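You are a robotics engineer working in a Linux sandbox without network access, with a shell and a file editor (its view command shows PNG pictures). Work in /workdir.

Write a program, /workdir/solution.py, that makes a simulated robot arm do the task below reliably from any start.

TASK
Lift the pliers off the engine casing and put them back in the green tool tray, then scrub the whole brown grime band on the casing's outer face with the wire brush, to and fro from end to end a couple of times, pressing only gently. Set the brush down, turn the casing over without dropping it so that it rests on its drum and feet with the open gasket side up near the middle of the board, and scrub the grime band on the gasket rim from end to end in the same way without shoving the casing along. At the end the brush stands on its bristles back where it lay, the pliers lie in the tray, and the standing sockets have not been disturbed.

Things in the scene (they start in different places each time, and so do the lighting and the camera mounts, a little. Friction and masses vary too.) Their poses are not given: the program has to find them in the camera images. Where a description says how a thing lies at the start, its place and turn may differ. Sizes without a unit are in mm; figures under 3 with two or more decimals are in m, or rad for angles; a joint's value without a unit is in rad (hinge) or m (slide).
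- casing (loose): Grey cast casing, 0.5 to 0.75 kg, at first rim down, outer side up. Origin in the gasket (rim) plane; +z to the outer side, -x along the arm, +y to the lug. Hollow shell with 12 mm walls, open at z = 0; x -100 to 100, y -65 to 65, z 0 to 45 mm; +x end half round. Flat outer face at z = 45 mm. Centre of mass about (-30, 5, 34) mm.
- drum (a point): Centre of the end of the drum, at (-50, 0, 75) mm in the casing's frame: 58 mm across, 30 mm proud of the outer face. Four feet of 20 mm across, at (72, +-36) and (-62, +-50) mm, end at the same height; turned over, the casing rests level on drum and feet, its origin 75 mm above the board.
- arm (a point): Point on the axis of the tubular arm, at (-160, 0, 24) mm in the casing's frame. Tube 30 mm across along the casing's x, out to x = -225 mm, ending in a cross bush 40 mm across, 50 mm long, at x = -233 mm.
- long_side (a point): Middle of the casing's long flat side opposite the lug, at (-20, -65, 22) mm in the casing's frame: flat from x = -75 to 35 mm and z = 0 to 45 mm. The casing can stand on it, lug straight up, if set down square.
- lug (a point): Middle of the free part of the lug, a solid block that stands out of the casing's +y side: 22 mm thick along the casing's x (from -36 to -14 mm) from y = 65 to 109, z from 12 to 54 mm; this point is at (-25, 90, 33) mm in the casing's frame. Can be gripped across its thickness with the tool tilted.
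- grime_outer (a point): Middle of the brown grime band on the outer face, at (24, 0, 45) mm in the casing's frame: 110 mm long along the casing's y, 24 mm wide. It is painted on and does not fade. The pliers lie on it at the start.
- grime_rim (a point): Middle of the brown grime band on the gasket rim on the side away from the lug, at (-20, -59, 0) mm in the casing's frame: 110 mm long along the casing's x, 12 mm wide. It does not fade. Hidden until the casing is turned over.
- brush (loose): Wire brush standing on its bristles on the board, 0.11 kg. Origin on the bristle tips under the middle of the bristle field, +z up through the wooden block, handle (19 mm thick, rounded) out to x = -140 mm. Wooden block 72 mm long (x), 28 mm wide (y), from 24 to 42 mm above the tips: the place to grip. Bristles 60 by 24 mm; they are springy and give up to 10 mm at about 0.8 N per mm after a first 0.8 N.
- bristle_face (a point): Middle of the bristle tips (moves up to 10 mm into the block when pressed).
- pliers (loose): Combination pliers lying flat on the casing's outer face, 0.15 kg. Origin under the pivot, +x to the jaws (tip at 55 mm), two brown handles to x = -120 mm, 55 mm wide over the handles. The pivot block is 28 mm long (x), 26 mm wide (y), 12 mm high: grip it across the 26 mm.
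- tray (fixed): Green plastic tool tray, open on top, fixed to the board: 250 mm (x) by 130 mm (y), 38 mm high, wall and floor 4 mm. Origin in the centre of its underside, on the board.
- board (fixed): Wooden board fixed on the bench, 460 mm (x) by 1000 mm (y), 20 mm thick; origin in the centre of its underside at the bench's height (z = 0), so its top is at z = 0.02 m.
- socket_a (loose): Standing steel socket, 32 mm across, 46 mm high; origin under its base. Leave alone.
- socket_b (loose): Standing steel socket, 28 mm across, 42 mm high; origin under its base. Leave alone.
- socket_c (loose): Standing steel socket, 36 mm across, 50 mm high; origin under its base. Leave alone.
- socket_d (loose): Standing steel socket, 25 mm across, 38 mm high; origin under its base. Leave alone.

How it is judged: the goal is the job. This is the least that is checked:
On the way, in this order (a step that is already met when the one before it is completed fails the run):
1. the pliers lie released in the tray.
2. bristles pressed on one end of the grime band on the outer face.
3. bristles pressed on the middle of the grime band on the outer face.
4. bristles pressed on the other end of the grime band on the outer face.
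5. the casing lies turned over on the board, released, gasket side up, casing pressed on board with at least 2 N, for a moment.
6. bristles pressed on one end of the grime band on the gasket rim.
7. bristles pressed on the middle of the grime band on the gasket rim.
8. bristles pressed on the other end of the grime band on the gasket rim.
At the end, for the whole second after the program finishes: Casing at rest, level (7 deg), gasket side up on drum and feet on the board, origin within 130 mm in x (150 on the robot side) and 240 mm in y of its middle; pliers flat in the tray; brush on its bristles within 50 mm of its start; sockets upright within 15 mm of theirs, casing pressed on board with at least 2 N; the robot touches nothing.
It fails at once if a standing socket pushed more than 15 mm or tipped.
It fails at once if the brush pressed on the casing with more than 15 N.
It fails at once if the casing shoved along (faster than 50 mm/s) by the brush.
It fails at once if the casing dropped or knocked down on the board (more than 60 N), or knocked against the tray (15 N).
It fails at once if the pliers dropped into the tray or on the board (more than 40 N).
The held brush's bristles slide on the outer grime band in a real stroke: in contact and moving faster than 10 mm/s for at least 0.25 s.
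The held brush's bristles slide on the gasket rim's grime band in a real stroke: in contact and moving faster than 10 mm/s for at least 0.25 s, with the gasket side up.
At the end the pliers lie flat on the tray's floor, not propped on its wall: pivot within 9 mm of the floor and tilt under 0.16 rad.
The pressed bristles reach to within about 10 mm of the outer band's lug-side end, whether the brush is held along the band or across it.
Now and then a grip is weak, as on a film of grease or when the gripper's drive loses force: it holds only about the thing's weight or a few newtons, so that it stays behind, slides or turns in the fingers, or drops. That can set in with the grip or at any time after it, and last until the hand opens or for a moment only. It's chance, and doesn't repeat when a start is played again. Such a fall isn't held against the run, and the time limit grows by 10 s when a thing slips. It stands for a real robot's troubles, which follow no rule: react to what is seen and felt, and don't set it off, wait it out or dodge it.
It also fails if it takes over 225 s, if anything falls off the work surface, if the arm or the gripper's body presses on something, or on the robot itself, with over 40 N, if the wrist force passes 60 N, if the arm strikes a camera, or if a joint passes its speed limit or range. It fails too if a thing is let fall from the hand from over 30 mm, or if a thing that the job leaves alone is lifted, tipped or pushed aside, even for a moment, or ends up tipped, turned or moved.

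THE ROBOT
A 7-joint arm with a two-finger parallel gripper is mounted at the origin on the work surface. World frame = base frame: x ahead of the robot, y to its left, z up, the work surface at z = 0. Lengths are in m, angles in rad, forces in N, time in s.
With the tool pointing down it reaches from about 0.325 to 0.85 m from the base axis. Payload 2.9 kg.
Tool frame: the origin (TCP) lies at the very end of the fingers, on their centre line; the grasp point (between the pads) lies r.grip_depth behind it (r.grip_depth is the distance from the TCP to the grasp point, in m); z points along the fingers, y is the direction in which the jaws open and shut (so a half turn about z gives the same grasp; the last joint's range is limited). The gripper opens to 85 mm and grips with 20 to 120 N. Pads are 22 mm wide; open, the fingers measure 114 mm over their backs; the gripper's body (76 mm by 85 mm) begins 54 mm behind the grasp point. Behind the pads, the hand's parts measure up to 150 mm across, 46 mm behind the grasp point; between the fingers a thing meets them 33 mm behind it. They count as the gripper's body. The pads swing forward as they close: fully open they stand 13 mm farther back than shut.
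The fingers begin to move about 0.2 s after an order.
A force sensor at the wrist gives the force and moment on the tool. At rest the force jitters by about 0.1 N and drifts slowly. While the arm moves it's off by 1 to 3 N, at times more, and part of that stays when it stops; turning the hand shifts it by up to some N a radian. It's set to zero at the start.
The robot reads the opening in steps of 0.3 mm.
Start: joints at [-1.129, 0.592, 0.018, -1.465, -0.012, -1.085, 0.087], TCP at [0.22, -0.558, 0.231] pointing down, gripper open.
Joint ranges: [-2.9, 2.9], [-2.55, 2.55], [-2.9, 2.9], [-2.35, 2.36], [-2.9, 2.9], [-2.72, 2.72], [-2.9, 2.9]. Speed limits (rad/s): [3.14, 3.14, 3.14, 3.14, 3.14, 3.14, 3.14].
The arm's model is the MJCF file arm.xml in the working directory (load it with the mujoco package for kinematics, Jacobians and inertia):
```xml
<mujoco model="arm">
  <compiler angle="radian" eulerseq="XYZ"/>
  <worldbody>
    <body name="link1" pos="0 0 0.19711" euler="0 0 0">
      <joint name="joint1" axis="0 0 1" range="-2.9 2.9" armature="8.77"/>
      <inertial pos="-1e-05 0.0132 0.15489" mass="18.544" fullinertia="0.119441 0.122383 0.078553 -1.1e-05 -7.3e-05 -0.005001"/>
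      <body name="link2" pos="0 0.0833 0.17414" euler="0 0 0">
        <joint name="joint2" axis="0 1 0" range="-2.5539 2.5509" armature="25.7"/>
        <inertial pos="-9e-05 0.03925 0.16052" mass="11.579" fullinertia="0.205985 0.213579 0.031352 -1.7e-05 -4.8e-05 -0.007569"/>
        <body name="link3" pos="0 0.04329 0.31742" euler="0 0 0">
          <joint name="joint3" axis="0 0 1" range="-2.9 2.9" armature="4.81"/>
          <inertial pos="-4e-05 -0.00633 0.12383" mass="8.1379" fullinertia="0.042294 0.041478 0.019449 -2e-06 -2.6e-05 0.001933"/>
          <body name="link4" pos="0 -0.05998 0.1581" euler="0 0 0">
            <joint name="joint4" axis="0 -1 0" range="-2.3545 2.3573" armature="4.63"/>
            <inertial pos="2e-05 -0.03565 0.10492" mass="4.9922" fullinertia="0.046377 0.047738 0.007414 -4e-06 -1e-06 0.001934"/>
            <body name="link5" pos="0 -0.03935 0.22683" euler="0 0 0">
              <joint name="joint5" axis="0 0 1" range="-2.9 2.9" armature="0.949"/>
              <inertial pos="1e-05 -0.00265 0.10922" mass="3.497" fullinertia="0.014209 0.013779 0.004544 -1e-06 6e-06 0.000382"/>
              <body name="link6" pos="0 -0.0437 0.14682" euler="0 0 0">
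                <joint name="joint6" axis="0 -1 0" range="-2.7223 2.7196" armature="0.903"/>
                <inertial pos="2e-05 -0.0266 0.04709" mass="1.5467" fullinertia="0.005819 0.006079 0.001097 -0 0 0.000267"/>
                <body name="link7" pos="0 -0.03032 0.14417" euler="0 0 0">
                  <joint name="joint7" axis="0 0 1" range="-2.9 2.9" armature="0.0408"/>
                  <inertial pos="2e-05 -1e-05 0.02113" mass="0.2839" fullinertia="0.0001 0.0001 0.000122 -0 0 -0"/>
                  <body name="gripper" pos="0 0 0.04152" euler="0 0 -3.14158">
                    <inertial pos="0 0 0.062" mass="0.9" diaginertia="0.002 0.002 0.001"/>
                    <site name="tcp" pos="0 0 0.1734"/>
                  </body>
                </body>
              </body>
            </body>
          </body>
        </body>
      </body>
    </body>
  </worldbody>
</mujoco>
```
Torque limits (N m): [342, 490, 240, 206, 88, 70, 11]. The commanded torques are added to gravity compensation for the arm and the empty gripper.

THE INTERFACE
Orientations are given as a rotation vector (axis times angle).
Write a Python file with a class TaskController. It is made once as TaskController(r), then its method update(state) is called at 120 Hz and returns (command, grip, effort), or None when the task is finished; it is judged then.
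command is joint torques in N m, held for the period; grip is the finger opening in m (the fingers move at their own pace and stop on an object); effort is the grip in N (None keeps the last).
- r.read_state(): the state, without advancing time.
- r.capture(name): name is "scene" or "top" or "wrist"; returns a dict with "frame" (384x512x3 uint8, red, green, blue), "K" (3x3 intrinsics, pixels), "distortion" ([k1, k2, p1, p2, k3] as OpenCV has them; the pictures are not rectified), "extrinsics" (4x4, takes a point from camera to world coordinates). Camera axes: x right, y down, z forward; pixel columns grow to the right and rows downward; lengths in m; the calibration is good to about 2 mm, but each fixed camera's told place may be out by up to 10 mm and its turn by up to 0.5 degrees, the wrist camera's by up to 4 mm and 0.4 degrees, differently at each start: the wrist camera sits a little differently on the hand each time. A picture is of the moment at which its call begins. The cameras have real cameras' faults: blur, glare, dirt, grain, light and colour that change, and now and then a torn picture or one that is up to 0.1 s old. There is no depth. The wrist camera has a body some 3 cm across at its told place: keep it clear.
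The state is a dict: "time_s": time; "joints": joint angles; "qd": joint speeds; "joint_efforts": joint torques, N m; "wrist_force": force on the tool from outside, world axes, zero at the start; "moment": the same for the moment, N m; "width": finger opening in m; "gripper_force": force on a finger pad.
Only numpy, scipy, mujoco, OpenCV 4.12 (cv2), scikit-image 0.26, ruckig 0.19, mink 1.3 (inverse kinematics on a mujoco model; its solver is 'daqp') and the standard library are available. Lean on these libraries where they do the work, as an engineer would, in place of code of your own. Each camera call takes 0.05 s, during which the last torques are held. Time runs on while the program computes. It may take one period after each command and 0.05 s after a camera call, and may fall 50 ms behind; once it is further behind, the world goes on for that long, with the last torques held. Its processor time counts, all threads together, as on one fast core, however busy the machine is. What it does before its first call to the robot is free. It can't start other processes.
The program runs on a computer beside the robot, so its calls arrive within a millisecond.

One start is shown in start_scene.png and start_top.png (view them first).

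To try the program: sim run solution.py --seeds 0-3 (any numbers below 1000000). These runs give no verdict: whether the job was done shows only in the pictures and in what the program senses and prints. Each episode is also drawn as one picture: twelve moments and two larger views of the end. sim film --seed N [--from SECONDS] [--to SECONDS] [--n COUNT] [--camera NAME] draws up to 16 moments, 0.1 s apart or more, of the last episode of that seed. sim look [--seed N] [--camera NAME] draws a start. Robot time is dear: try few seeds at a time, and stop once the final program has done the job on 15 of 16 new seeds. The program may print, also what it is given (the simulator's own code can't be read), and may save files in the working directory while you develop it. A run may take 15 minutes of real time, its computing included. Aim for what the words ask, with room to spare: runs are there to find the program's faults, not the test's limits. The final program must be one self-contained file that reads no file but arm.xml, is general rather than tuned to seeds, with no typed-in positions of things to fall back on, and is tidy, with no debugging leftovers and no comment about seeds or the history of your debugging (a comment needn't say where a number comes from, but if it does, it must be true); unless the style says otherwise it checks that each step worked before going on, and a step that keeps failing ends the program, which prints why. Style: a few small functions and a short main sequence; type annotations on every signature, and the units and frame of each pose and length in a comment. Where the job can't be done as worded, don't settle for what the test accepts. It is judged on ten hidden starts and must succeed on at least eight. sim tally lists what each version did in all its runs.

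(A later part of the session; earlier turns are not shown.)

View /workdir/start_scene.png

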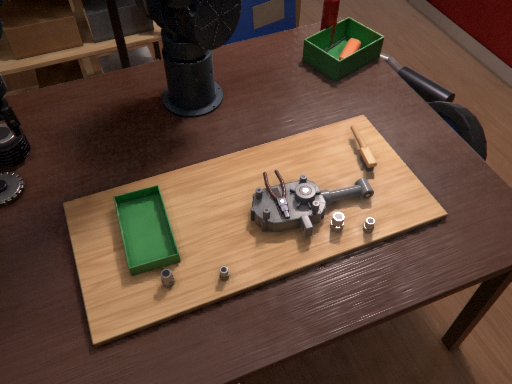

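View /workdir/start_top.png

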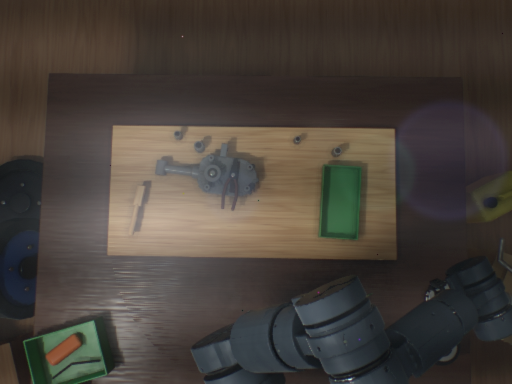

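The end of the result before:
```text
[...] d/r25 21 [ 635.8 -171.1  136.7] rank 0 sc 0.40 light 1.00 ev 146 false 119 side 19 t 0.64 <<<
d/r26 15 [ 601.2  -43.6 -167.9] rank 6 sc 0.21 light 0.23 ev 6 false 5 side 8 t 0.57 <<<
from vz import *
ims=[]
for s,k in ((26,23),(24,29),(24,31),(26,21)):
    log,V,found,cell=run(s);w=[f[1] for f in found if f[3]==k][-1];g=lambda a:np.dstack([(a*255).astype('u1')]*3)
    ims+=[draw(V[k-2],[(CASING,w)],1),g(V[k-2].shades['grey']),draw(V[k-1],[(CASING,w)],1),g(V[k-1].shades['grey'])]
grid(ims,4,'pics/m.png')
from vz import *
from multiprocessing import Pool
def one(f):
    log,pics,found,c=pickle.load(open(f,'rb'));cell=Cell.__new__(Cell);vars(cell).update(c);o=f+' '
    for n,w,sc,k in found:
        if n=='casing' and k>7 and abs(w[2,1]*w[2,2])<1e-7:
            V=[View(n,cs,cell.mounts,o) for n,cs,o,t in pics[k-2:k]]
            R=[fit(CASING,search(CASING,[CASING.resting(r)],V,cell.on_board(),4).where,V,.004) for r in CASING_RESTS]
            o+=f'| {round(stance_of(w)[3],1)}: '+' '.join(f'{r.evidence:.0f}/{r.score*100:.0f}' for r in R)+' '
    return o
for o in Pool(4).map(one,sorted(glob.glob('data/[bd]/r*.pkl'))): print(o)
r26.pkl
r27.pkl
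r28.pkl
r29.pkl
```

```bash
cd /workdir && grep -c brush_shading src/20_vision.py; cat > dev/t2.py <<'E'
from m10 import *
ims=[]
for s,sl in ((24,7),(29,0),(206,0),(206,7),(34,7)):
    cell,VV,w=prep(s);V=VV[sl:]
    r=search(BRUSH,[BRUSH.resting()],V,around(cell,w,.15),8).where
    f=best(fit(BRUSH,r@frame(yaw=y),V,.004) for y in (0,-.1,.1,np.pi));t=fit(BRUSH,w,V,.002)
    print(s,ps(np.linalg.inv(w)@f.where),f[:2],t[:2])
    for v in VV[7:10]:
      for x in (w,f.where):
        u=int(np.clip(v.project(apply(w,[-.04,0,.03]))[0],50,462));im=draw(v,[(BRUSH,x)],2)[:500,2*u-100:2*u+100].copy();cv2.putText(im,f'{s} {"old" if x is w else "new"}',(2,490),0,.6,(0,255,0));ims.append(im)
grid(ims,12,'pics/m.png')
E
python dev/t2.py
```

View /workdir/pics/m.png

```text
2
24 [ 0.2  0.4  0.  -5.   0.   0. ] (0.3329452872276306, 129.33002428653114) (0.3224577009677887, 126.22170818179036)
29 [-0.3  0.4  0.  -4.8  0.   0. ] (0.3202410936355591, 177.7088767012005) (0.32709553837776184, 170.8563976804238)
206 [ 0.   0.3  0.  -2.4  0.   0. ] (0.29175809025764465, 152.22827479411012) (0.2917681336402893, 152.353458904642)
206 [-0.1  0.2  0.   9.1  0.   0. ] (0.2803063988685608, 103.4352478748126) (0.27754244208335876, 103.15215885043143)
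34 [ 0.2  0.2 -0.  -3.2  0.   0. ] (0.3810276687145233, 146.64132363378894) (0.38067862391471863, 144.58236712355054)
```

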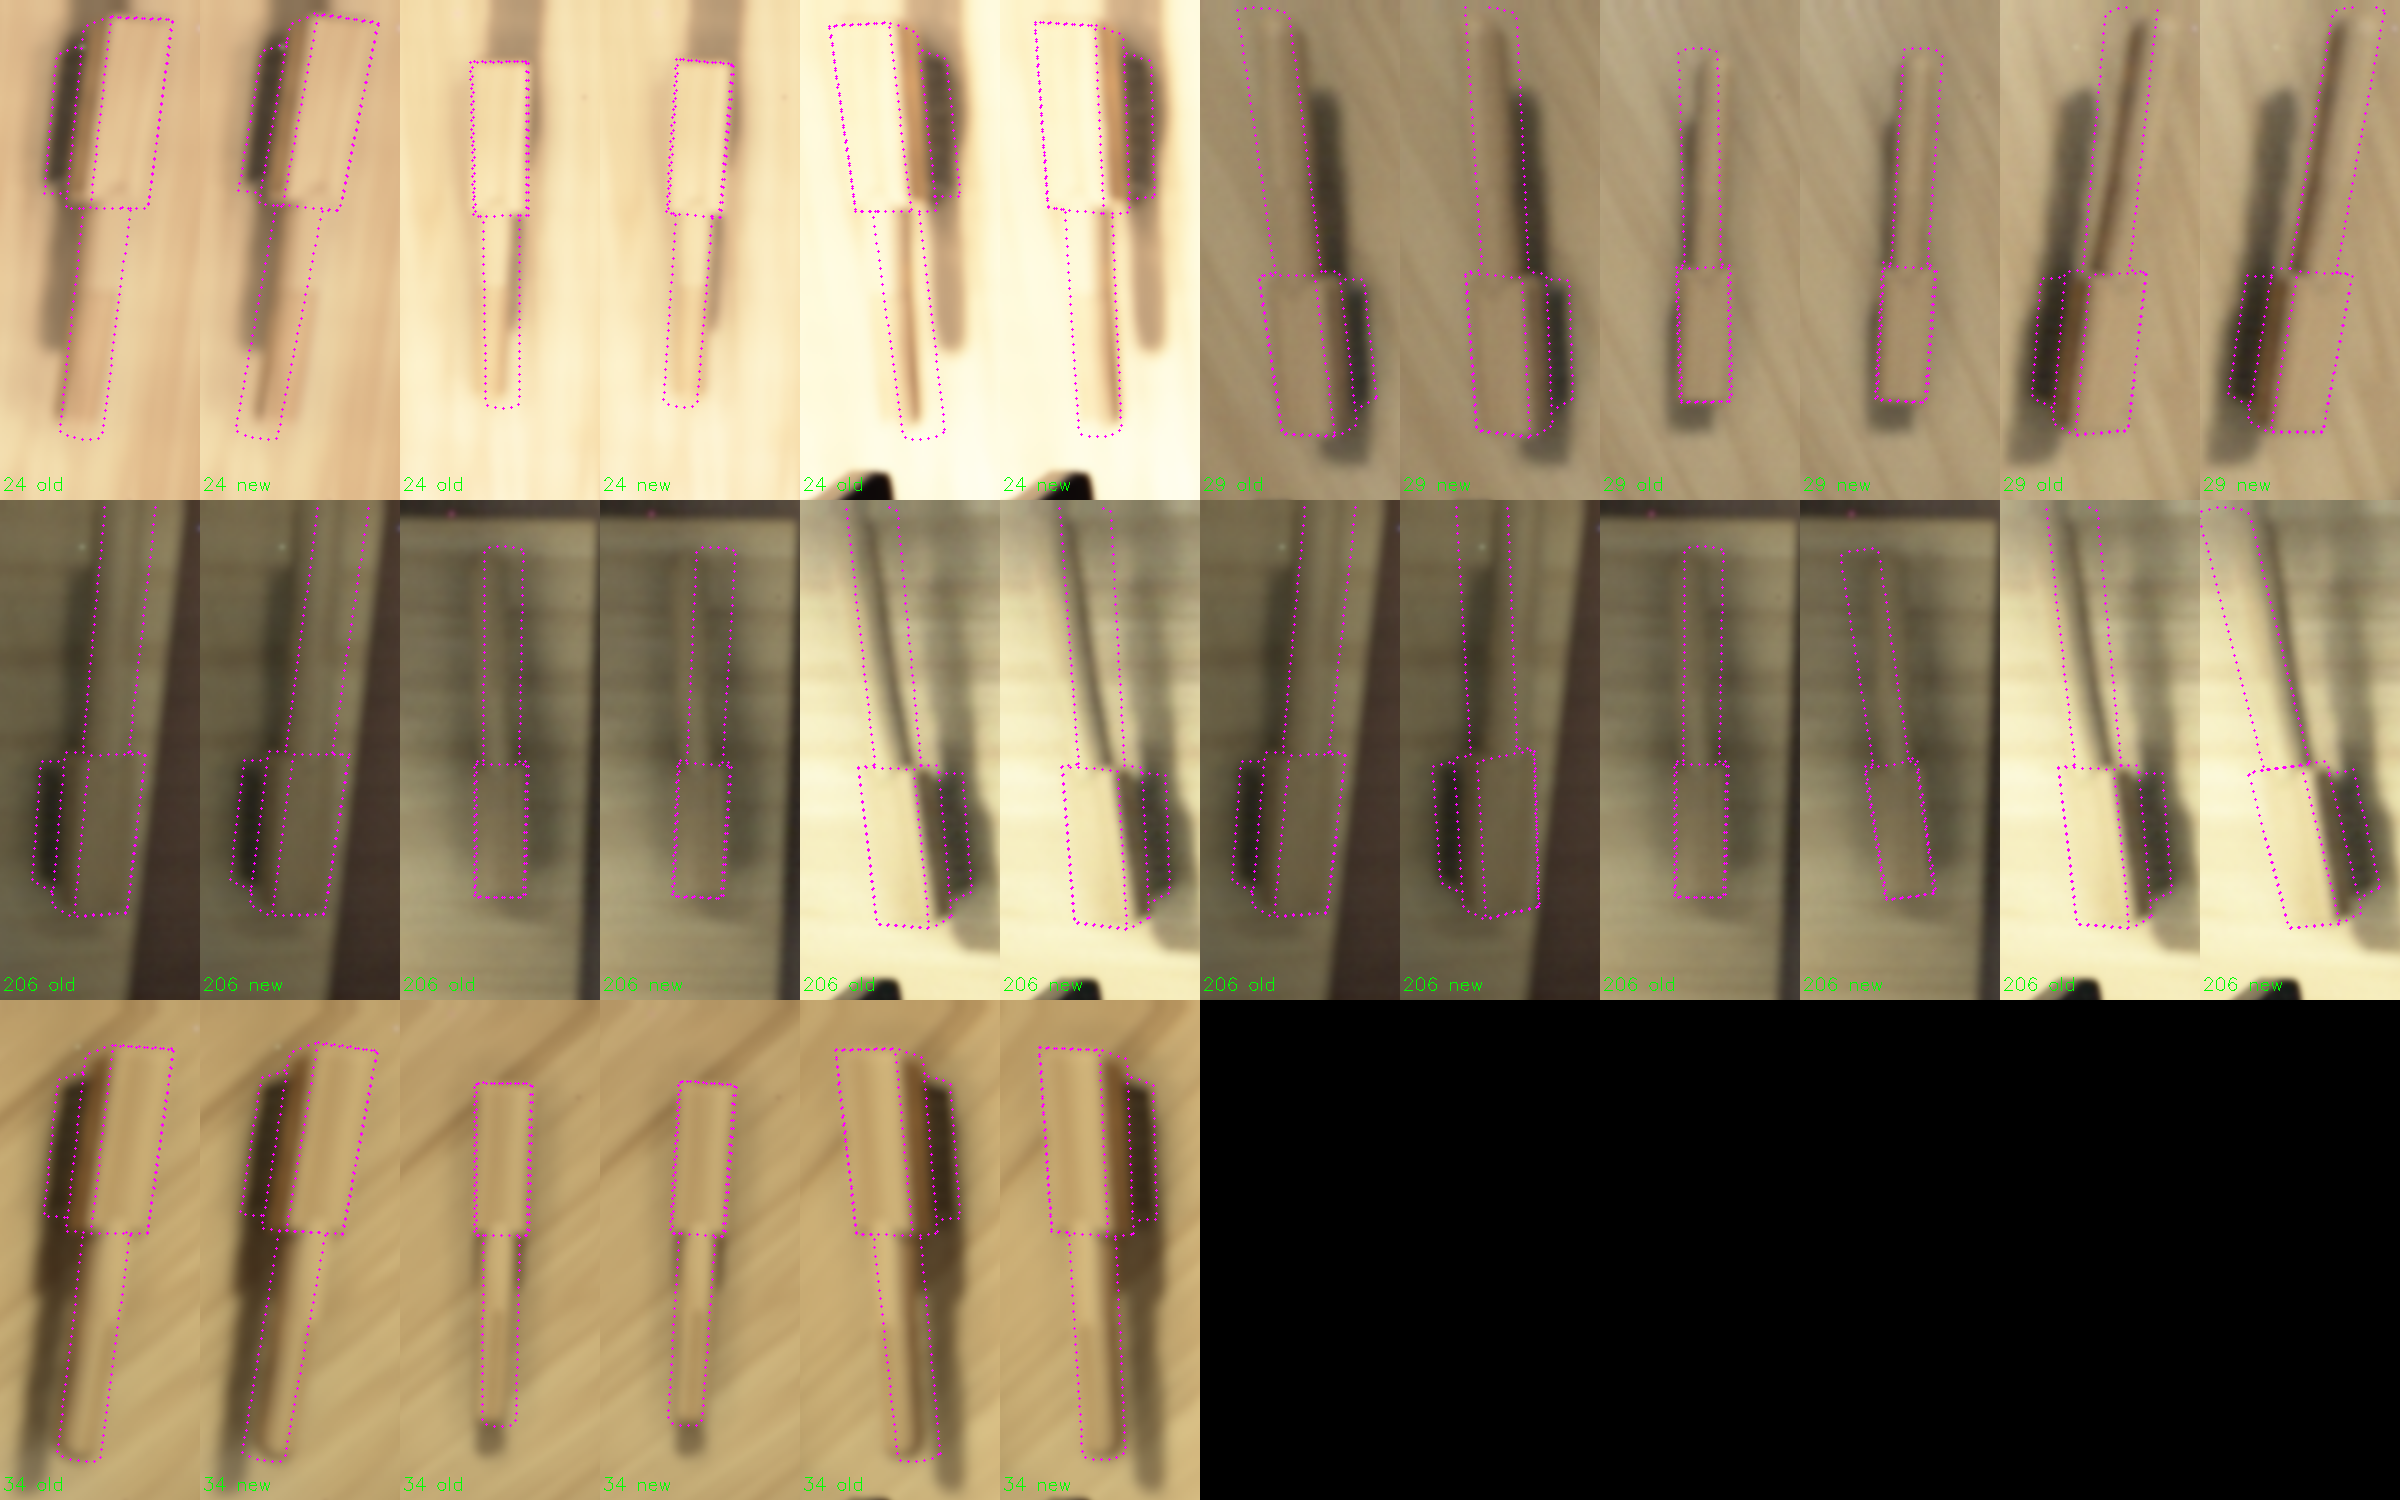

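```bash
cd /workdir && PYTHONPATH=dev python - <<'E'
from ed import *
ed('src/40_cell.py',cut('src/40_cell.py','        if dropped:\n','        found = best(fit(BRUSH, rough'),
'''        if earlier:
            rough = search(BRUSH, rests[:1], [*views, *earlier], around(cell, before, 0.15), 8).where
        elif not dropped and (found := fit(BRUSH, before, views, 0.004)).evidence > PLAIN_SIGHT:
            return found
        else:
            rough = fallen(BRUSH, rests, views, around(cell, before, 0.15)).where
''','sightings[-1].score > PLAIN_SIGHT','sightings[-1].evidence > PLAIN_SIGHT',
'PLAIN_SIGHT = 0.26  # Sighting score above','PLAIN_SIGHT = 80  # Sighting evidence above')
E
cat src/*.py > solution.py; awk 'length>120{print FILENAME": "FNR": "length}' src/*.py; grep -n "fit(BRUSH" solution.py; sim run solution.py --seeds 100; sim run solution.py --seeds 300-303
```

```text
988:        elif not dropped and (found := fit(BRUSH, before, views, 0.004)).evidence > PLAIN_SIGHT:
992:        found = best(fit(BRUSH, rough @ frame(yaw=yaw), [*views, *earlier], 0.004) for yaw in (0, -0.1, 0.1, np.pi))
1108:    fits = [fit(BRUSH, in_hand(arm, hold) @ frame((slid, 0, 0)), [view], 0.006, SLIDING) for slid in (0, -0.012, 0.012)]
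seed 100: ran (154.87 s, 5.22 s of it while the program computed)
  peaks (forces smoothed over 0.04 s; joint_speed as a share of its limit): {'wrist_N': 6.06, 'joint_speed': 0.64}
  printed:
     17.8 s  find the things: done
     32.4 s  put the pliers in the tray: done
     66.3 s  scrub the outer face: done
     89.2 s  turn the casing over: the grip is weak
    119.9 s  turn the casing over: done
    150.9 s  scrub the gasket rim: done
    153.3 s  see that the casing still lies right: done
seed 100 drawn, picture: /workdir/pics/film_93_100.png
1 run
seed 300: ran (152.98 s, 5.96 s of it while the program computed)
  peaks (forces smoothed over 0.04 s; joint_speed as a share of its limit): {'wrist_N': 11.85, 'joint_speed': 0.63}
  printed:
     18.7 s  find the things: done
     24.2 s  put the pliers in the tray: it did not come up firmly
     41.5 s  put the pliers in the tray: done
     75.1 s  scrub the outer face: done
    117.4 s  turn the casing over: done
    148.9 s  scrub the gasket rim: done
    151.4 s  see that the casing still lies right: done
seed 301: ran (147.57 s, 5.37 s of it while the program computed)
  peaks (forces smoothed over 0.04 s; joint_speed as a share of its limit): {'wrist_N': 7.25, 'joint_speed': 0.65}
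  printed:
     17.8 s  find the things: done
     32.7 s  put the pliers in the tray: done
     65.7 s  scrub the outer face: done
    113.0 s  turn the casing over: done
    144.1 s  scrub the gasket rim: done
    146.0 s  see that the casing still lies right: done
seed 302: ran (148.84 s, 5.33 s of it while the program computed)
  peaks (forces smoothed over 0.04 s; joint_speed as a share of its limit): {'wrist_N': 9.72, 'joint_speed': 0.64}
  printed:
     19.1 s  find the things: done
     34.9 s  put the pliers in the tray: done
     67.8 s  scrub the outer face: done
    110.4 s  turn the casing over: done
    143.1 s  scrub the gasket rim: done
    147.2 s  see that the casing still lies right: done
seed 303: ran (149.13 s, 5.58 s of it while the program computed)
  peaks (forces smoothed over 0.04 s; joint_speed as a share of its limit): {'wrist_N': 6.97, 'joint_speed': 0.63}
  printed:
     18.2 s  find the things: done
     32.8 s  put the pliers in the tray: done
     65.7 s  scrub the outer face: done
     84.0 s  turn the casing over: the grip is weak
    114.3 s  turn the casing over: done
    145.5 s  scrub the gasket rim: done
    147.5 s  see that the casing still lies right: done
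seed 300 drawn, picture: /workdir/pics/film_97_300.png
seed 301 drawn, picture: /workdir/pics/film_97_301.png
seed 302 drawn, picture: /workdir/pics/film_97_302.png
seed 303 drawn, picture: /workdir/pics/film_97_303.png
4 run
```

```bash
cd /workdir && sim run solution.py --seeds 304-307 | sed 's/(forces smoothed.*limit)//'; cat > dev/ends.py <<'E'
import sys,glob,os,cv2,numpy as np
R=[]
for s in sys.argv[1:]:
    im=cv2.imread(max(glob.glob(f'pics/film_*_{s}.png'),key=os.path.getmtime))
    r=np.hstack([cv2.resize(im[:225,:300],(600,450),interpolation=cv2.INTER_CUBIC),cv2.resize(im[450:675,900:],(600,450),interpolation=cv2.INTER_CUBIC),im[675:,600:]]).copy()
    cv2.putText(r,s,(5,440),0,1,(0,255,0),2);R.append(r)
cv2.imwrite('pics/ends.png',np.vstack(R))
E
python dev/ends.py 300 301 302 303; cp pics/ends.png pics/ends_a.png; python dev/ends.py 304 305 306 307
```

View /workdir/pics/ends_a.png

View /workdir/pics/ends.png

```text
seed 304: ran (146.34 s, 5.27 s of it while the program computed)
  peaks : {'wrist_N': 5.4, 'joint_speed': 0.64}
  printed:
     17.8 s  find the things: done
     33.1 s  put the pliers in the tray: done
     66.4 s  scrub the outer face: done
    110.2 s  turn the casing over: done
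    142.7 s  scrub the gasket rim: done
    144.7 s  see that the casing still lies right: done
seed 305: ran (156.99 s, 6.42 s of it while the program computed)
  peaks : {'wrist_N': 7.09, 'joint_speed': 0.64}
  printed:
     18.6 s  find the things: done
     23.7 s  put the pliers in the tray: it did not come up firmly
     41.7 s  put the pliers in the tray: done
     74.6 s  scrub the outer face: done
    121.0 s  turn the casing over: done
    153.1 s  scrub the gasket rim: done
    155.4 s  see that the casing still lies right: done
seed 306: ran (141.34 s, 4.99 s of it while the program computed)
  peaks : {'wrist_N': 5.22, 'joint_speed': 0.64}
  printed:
     18.4 s  find the things: done
     36.0 s  put the pliers in the tray: done
     69.5 s  scrub the outer face: done
    104.3 s  turn the casing over: done
    136.3 s  scrub the gasket rim: done
    139.7 s  see that the casing still lies right: done
seed 307: ran (147.73 s, 5.44 s of it while the program computed)
  peaks : {'wrist_N': 7.48, 'joint_speed': 0.63}
  printed:
     18.1 s  find the things: done
     33.9 s  put the pliers in the tray: done
     67.9 s  scrub the outer face: done
    109.5 s  turn the casing over: done
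    142.4 s  scrub the gasket rim: done
    146.1 s  see that the casing still lies right: done
seed 304 drawn, picture: /workdir/pics/film_101_304.png
seed 305 drawn, picture: /workdir/pics/film_101_305.png
seed 306 drawn, picture: /workdir/pics/film_101_306.png
seed 307 drawn, picture: /workdir/pics/film_101_307.png
4 run
```

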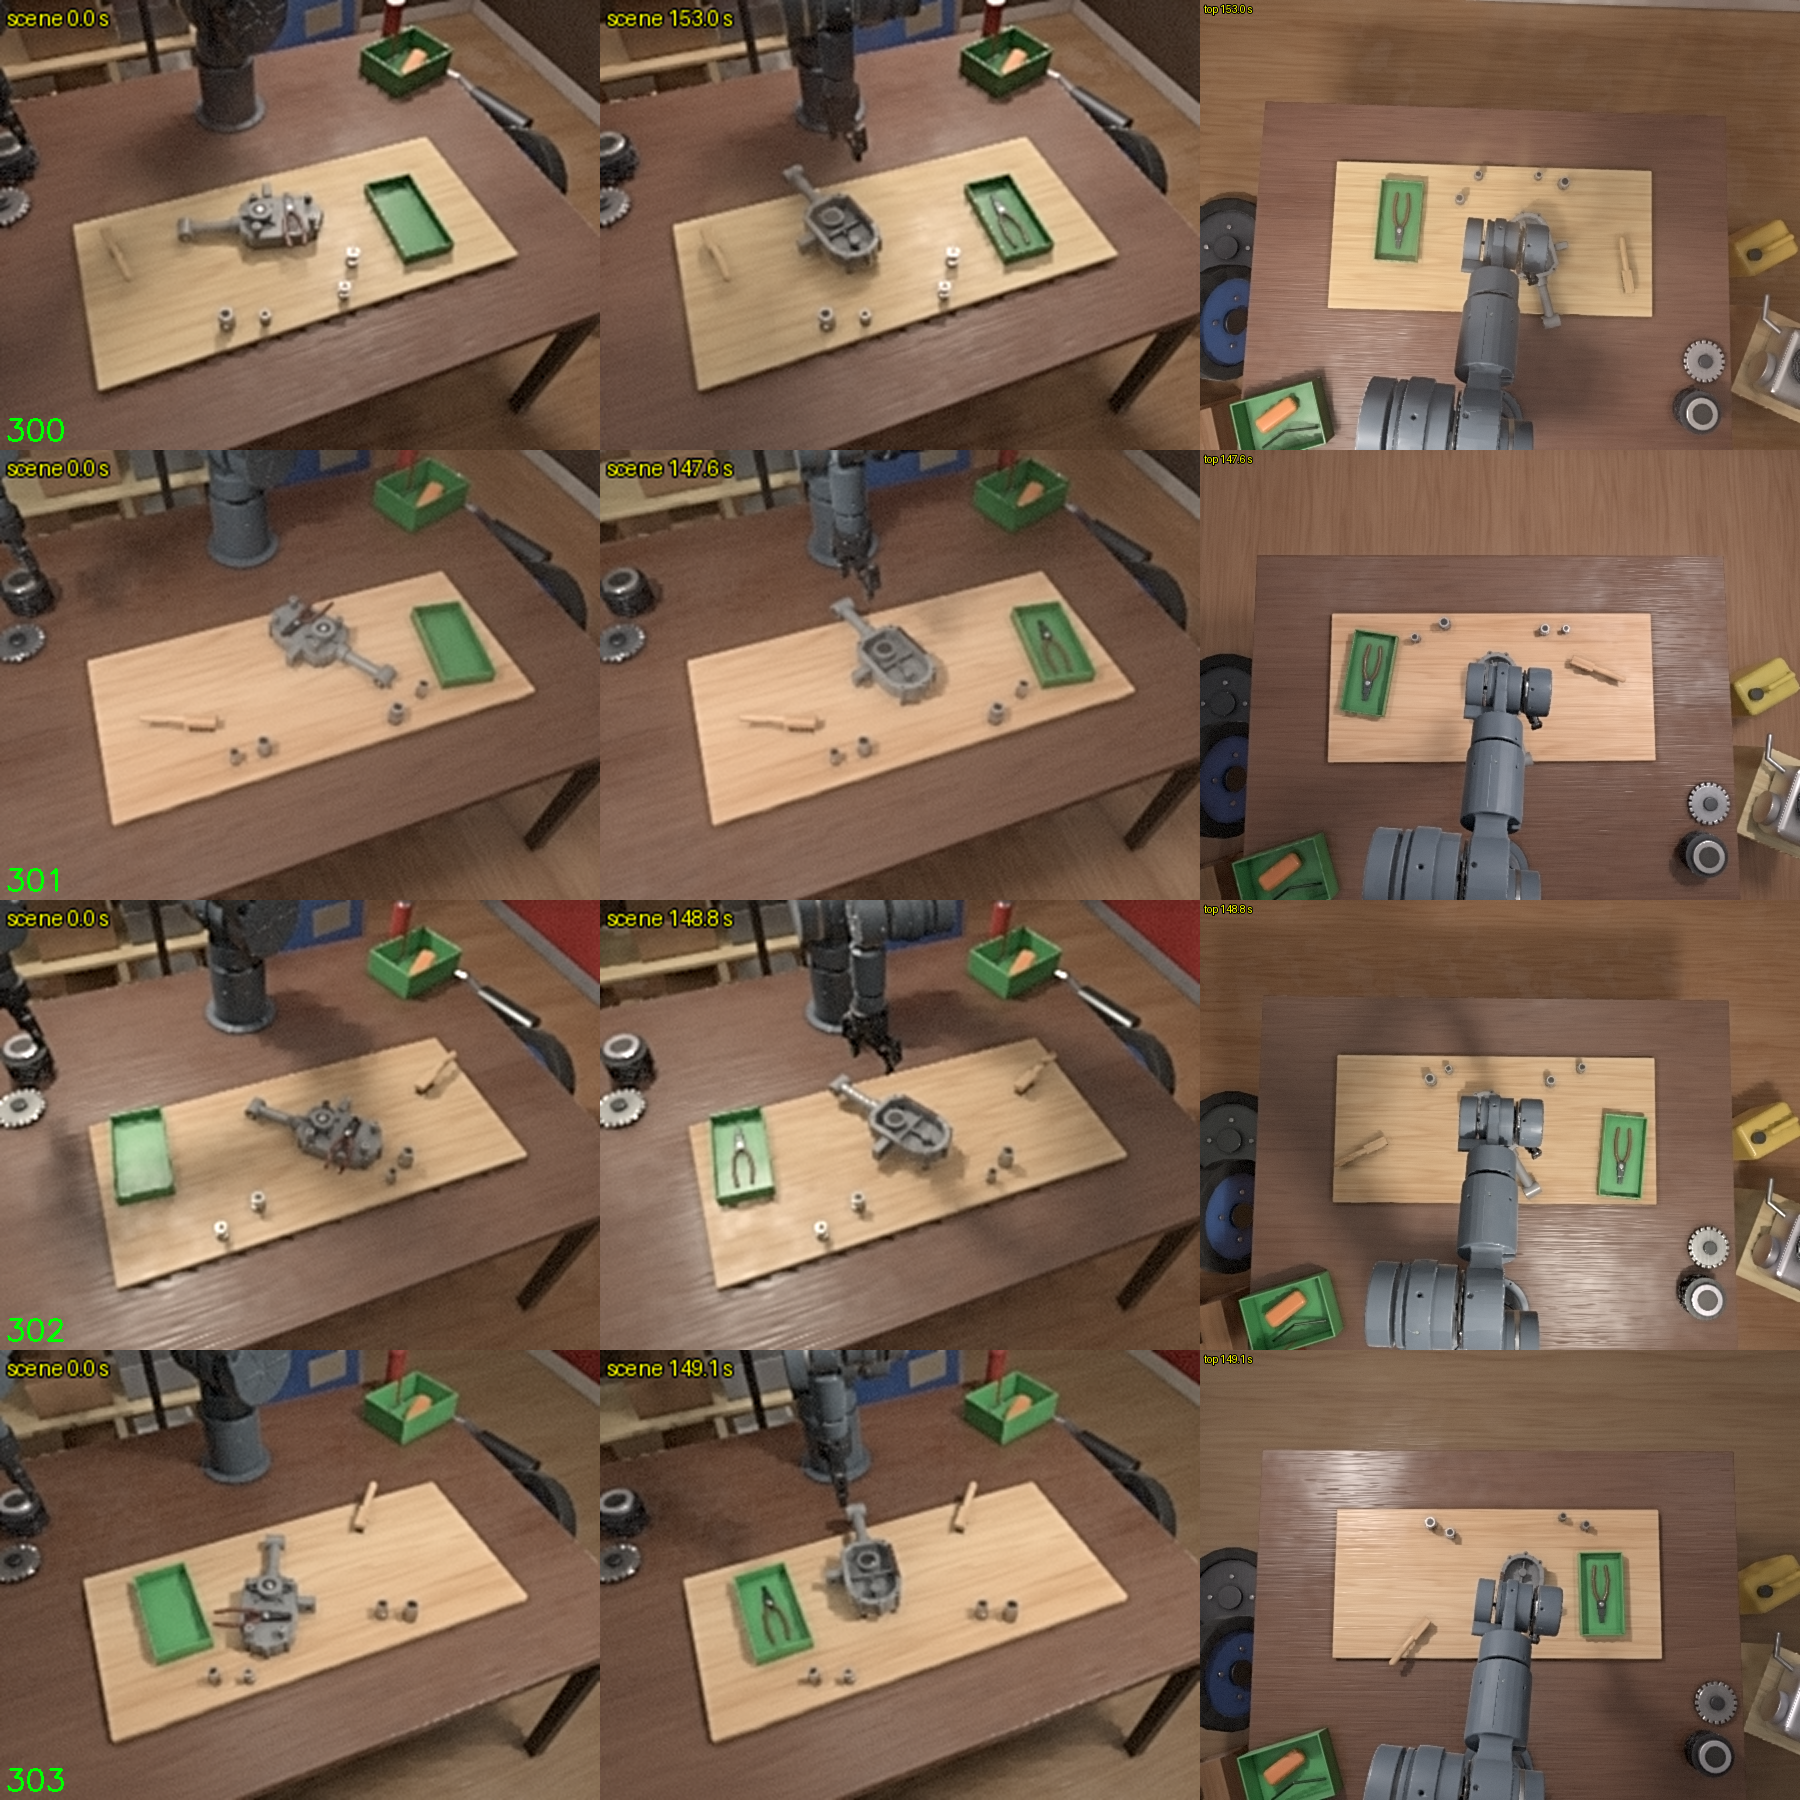

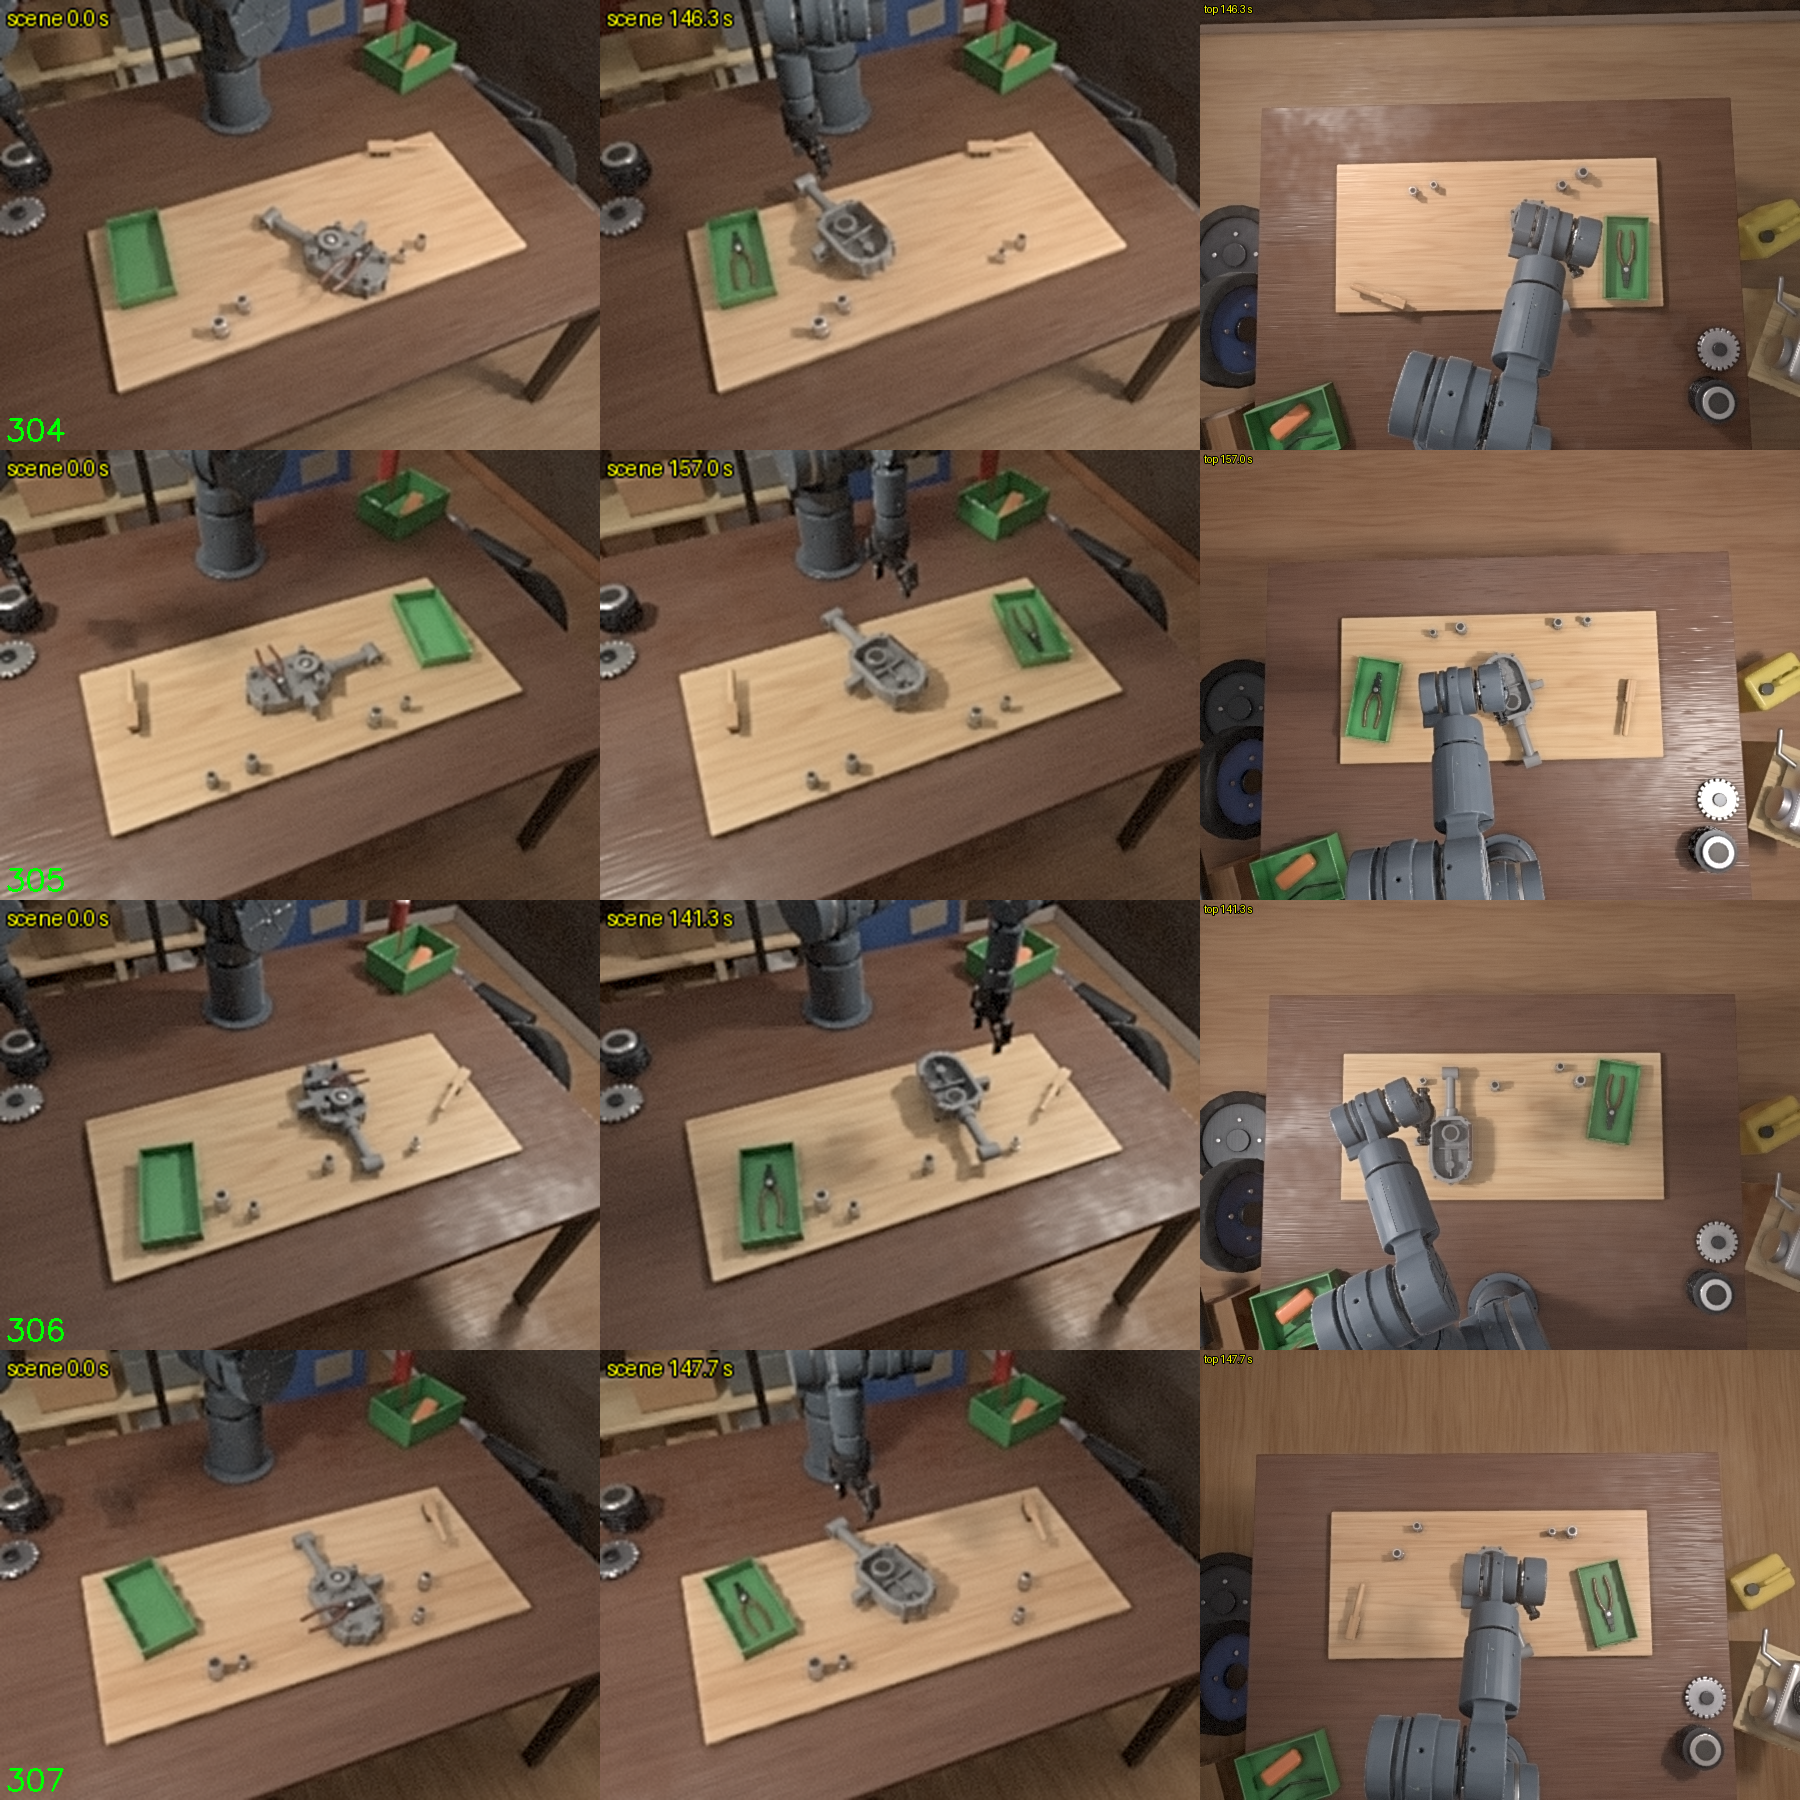

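```bash
cd /workdir && sim run solution.py --seeds 308-311 | sed 's/(forces smoothed.*limit)//'; python dev/ends.py 308 309 310 311
```

View /workdir/pics/ends.png

```text
seed 308: ran (144.46 s, 5.48 s of it while the program computed)
  peaks : {'wrist_N': 6.08, 'joint_speed': 0.64}
  printed:
     18.3 s  find the things: done
     33.7 s  put the pliers in the tray: done
     67.0 s  scrub the outer face: done
    109.3 s  turn the casing over: done
    140.8 s  scrub the gasket rim: done
    142.9 s  see that the casing still lies right: done
seed 309: ran (147.82 s, 5.33 s of it while the program computed)
  peaks : {'wrist_N': 6.73, 'joint_speed': 0.64}
  printed:
     18.5 s  find the things: done
     35.0 s  put the pliers in the tray: done
     67.5 s  scrub the outer face: done
    112.8 s  turn the casing over: done
    144.2 s  scrub the gasket rim: done
    146.2 s  see that the casing still lies right: done
seed 310: ran (163.22 s, 6.93 s of it while the program computed)
  peaks : {'wrist_N': 5.98, 'joint_speed': 0.64}
  printed:
     17.9 s  find the things: done
     23.9 s  put the pliers in the tray: it did not come up firmly
     32.6 s  put the pliers in the tray: it slipped out of the fingers
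     49.8 s  put the pliers in the tray: done
     82.5 s  scrub the outer face: done
    123.3 s  turn the casing over: done
    156.8 s  scrub the gasket rim: done
    161.6 s  see that the casing still lies right: done
seed 311: ran (158.87 s, 5.56 s of it while the program computed)
  peaks : {'wrist_N': 7.67, 'joint_speed': 0.64}
  printed:
     18.5 s  find the things: done
     33.6 s  put the pliers in the tray: done
     67.7 s  scrub the outer face: done
    106.4 s  turn the casing over: the grip is weak
    122.0 s  turn the casing over: done
    154.5 s  scrub the gasket rim: done
    157.3 s  see that the casing still lies right: done
seed 308 drawn, picture: /workdir/pics/film_105_308.png
seed 309 drawn, picture: /workdir/pics/film_105_309.png
seed 310 drawn, picture: /workdir/pics/film_105_310.png
seed 311 drawn, picture: /workdir/pics/film_105_311.png
4 run
```

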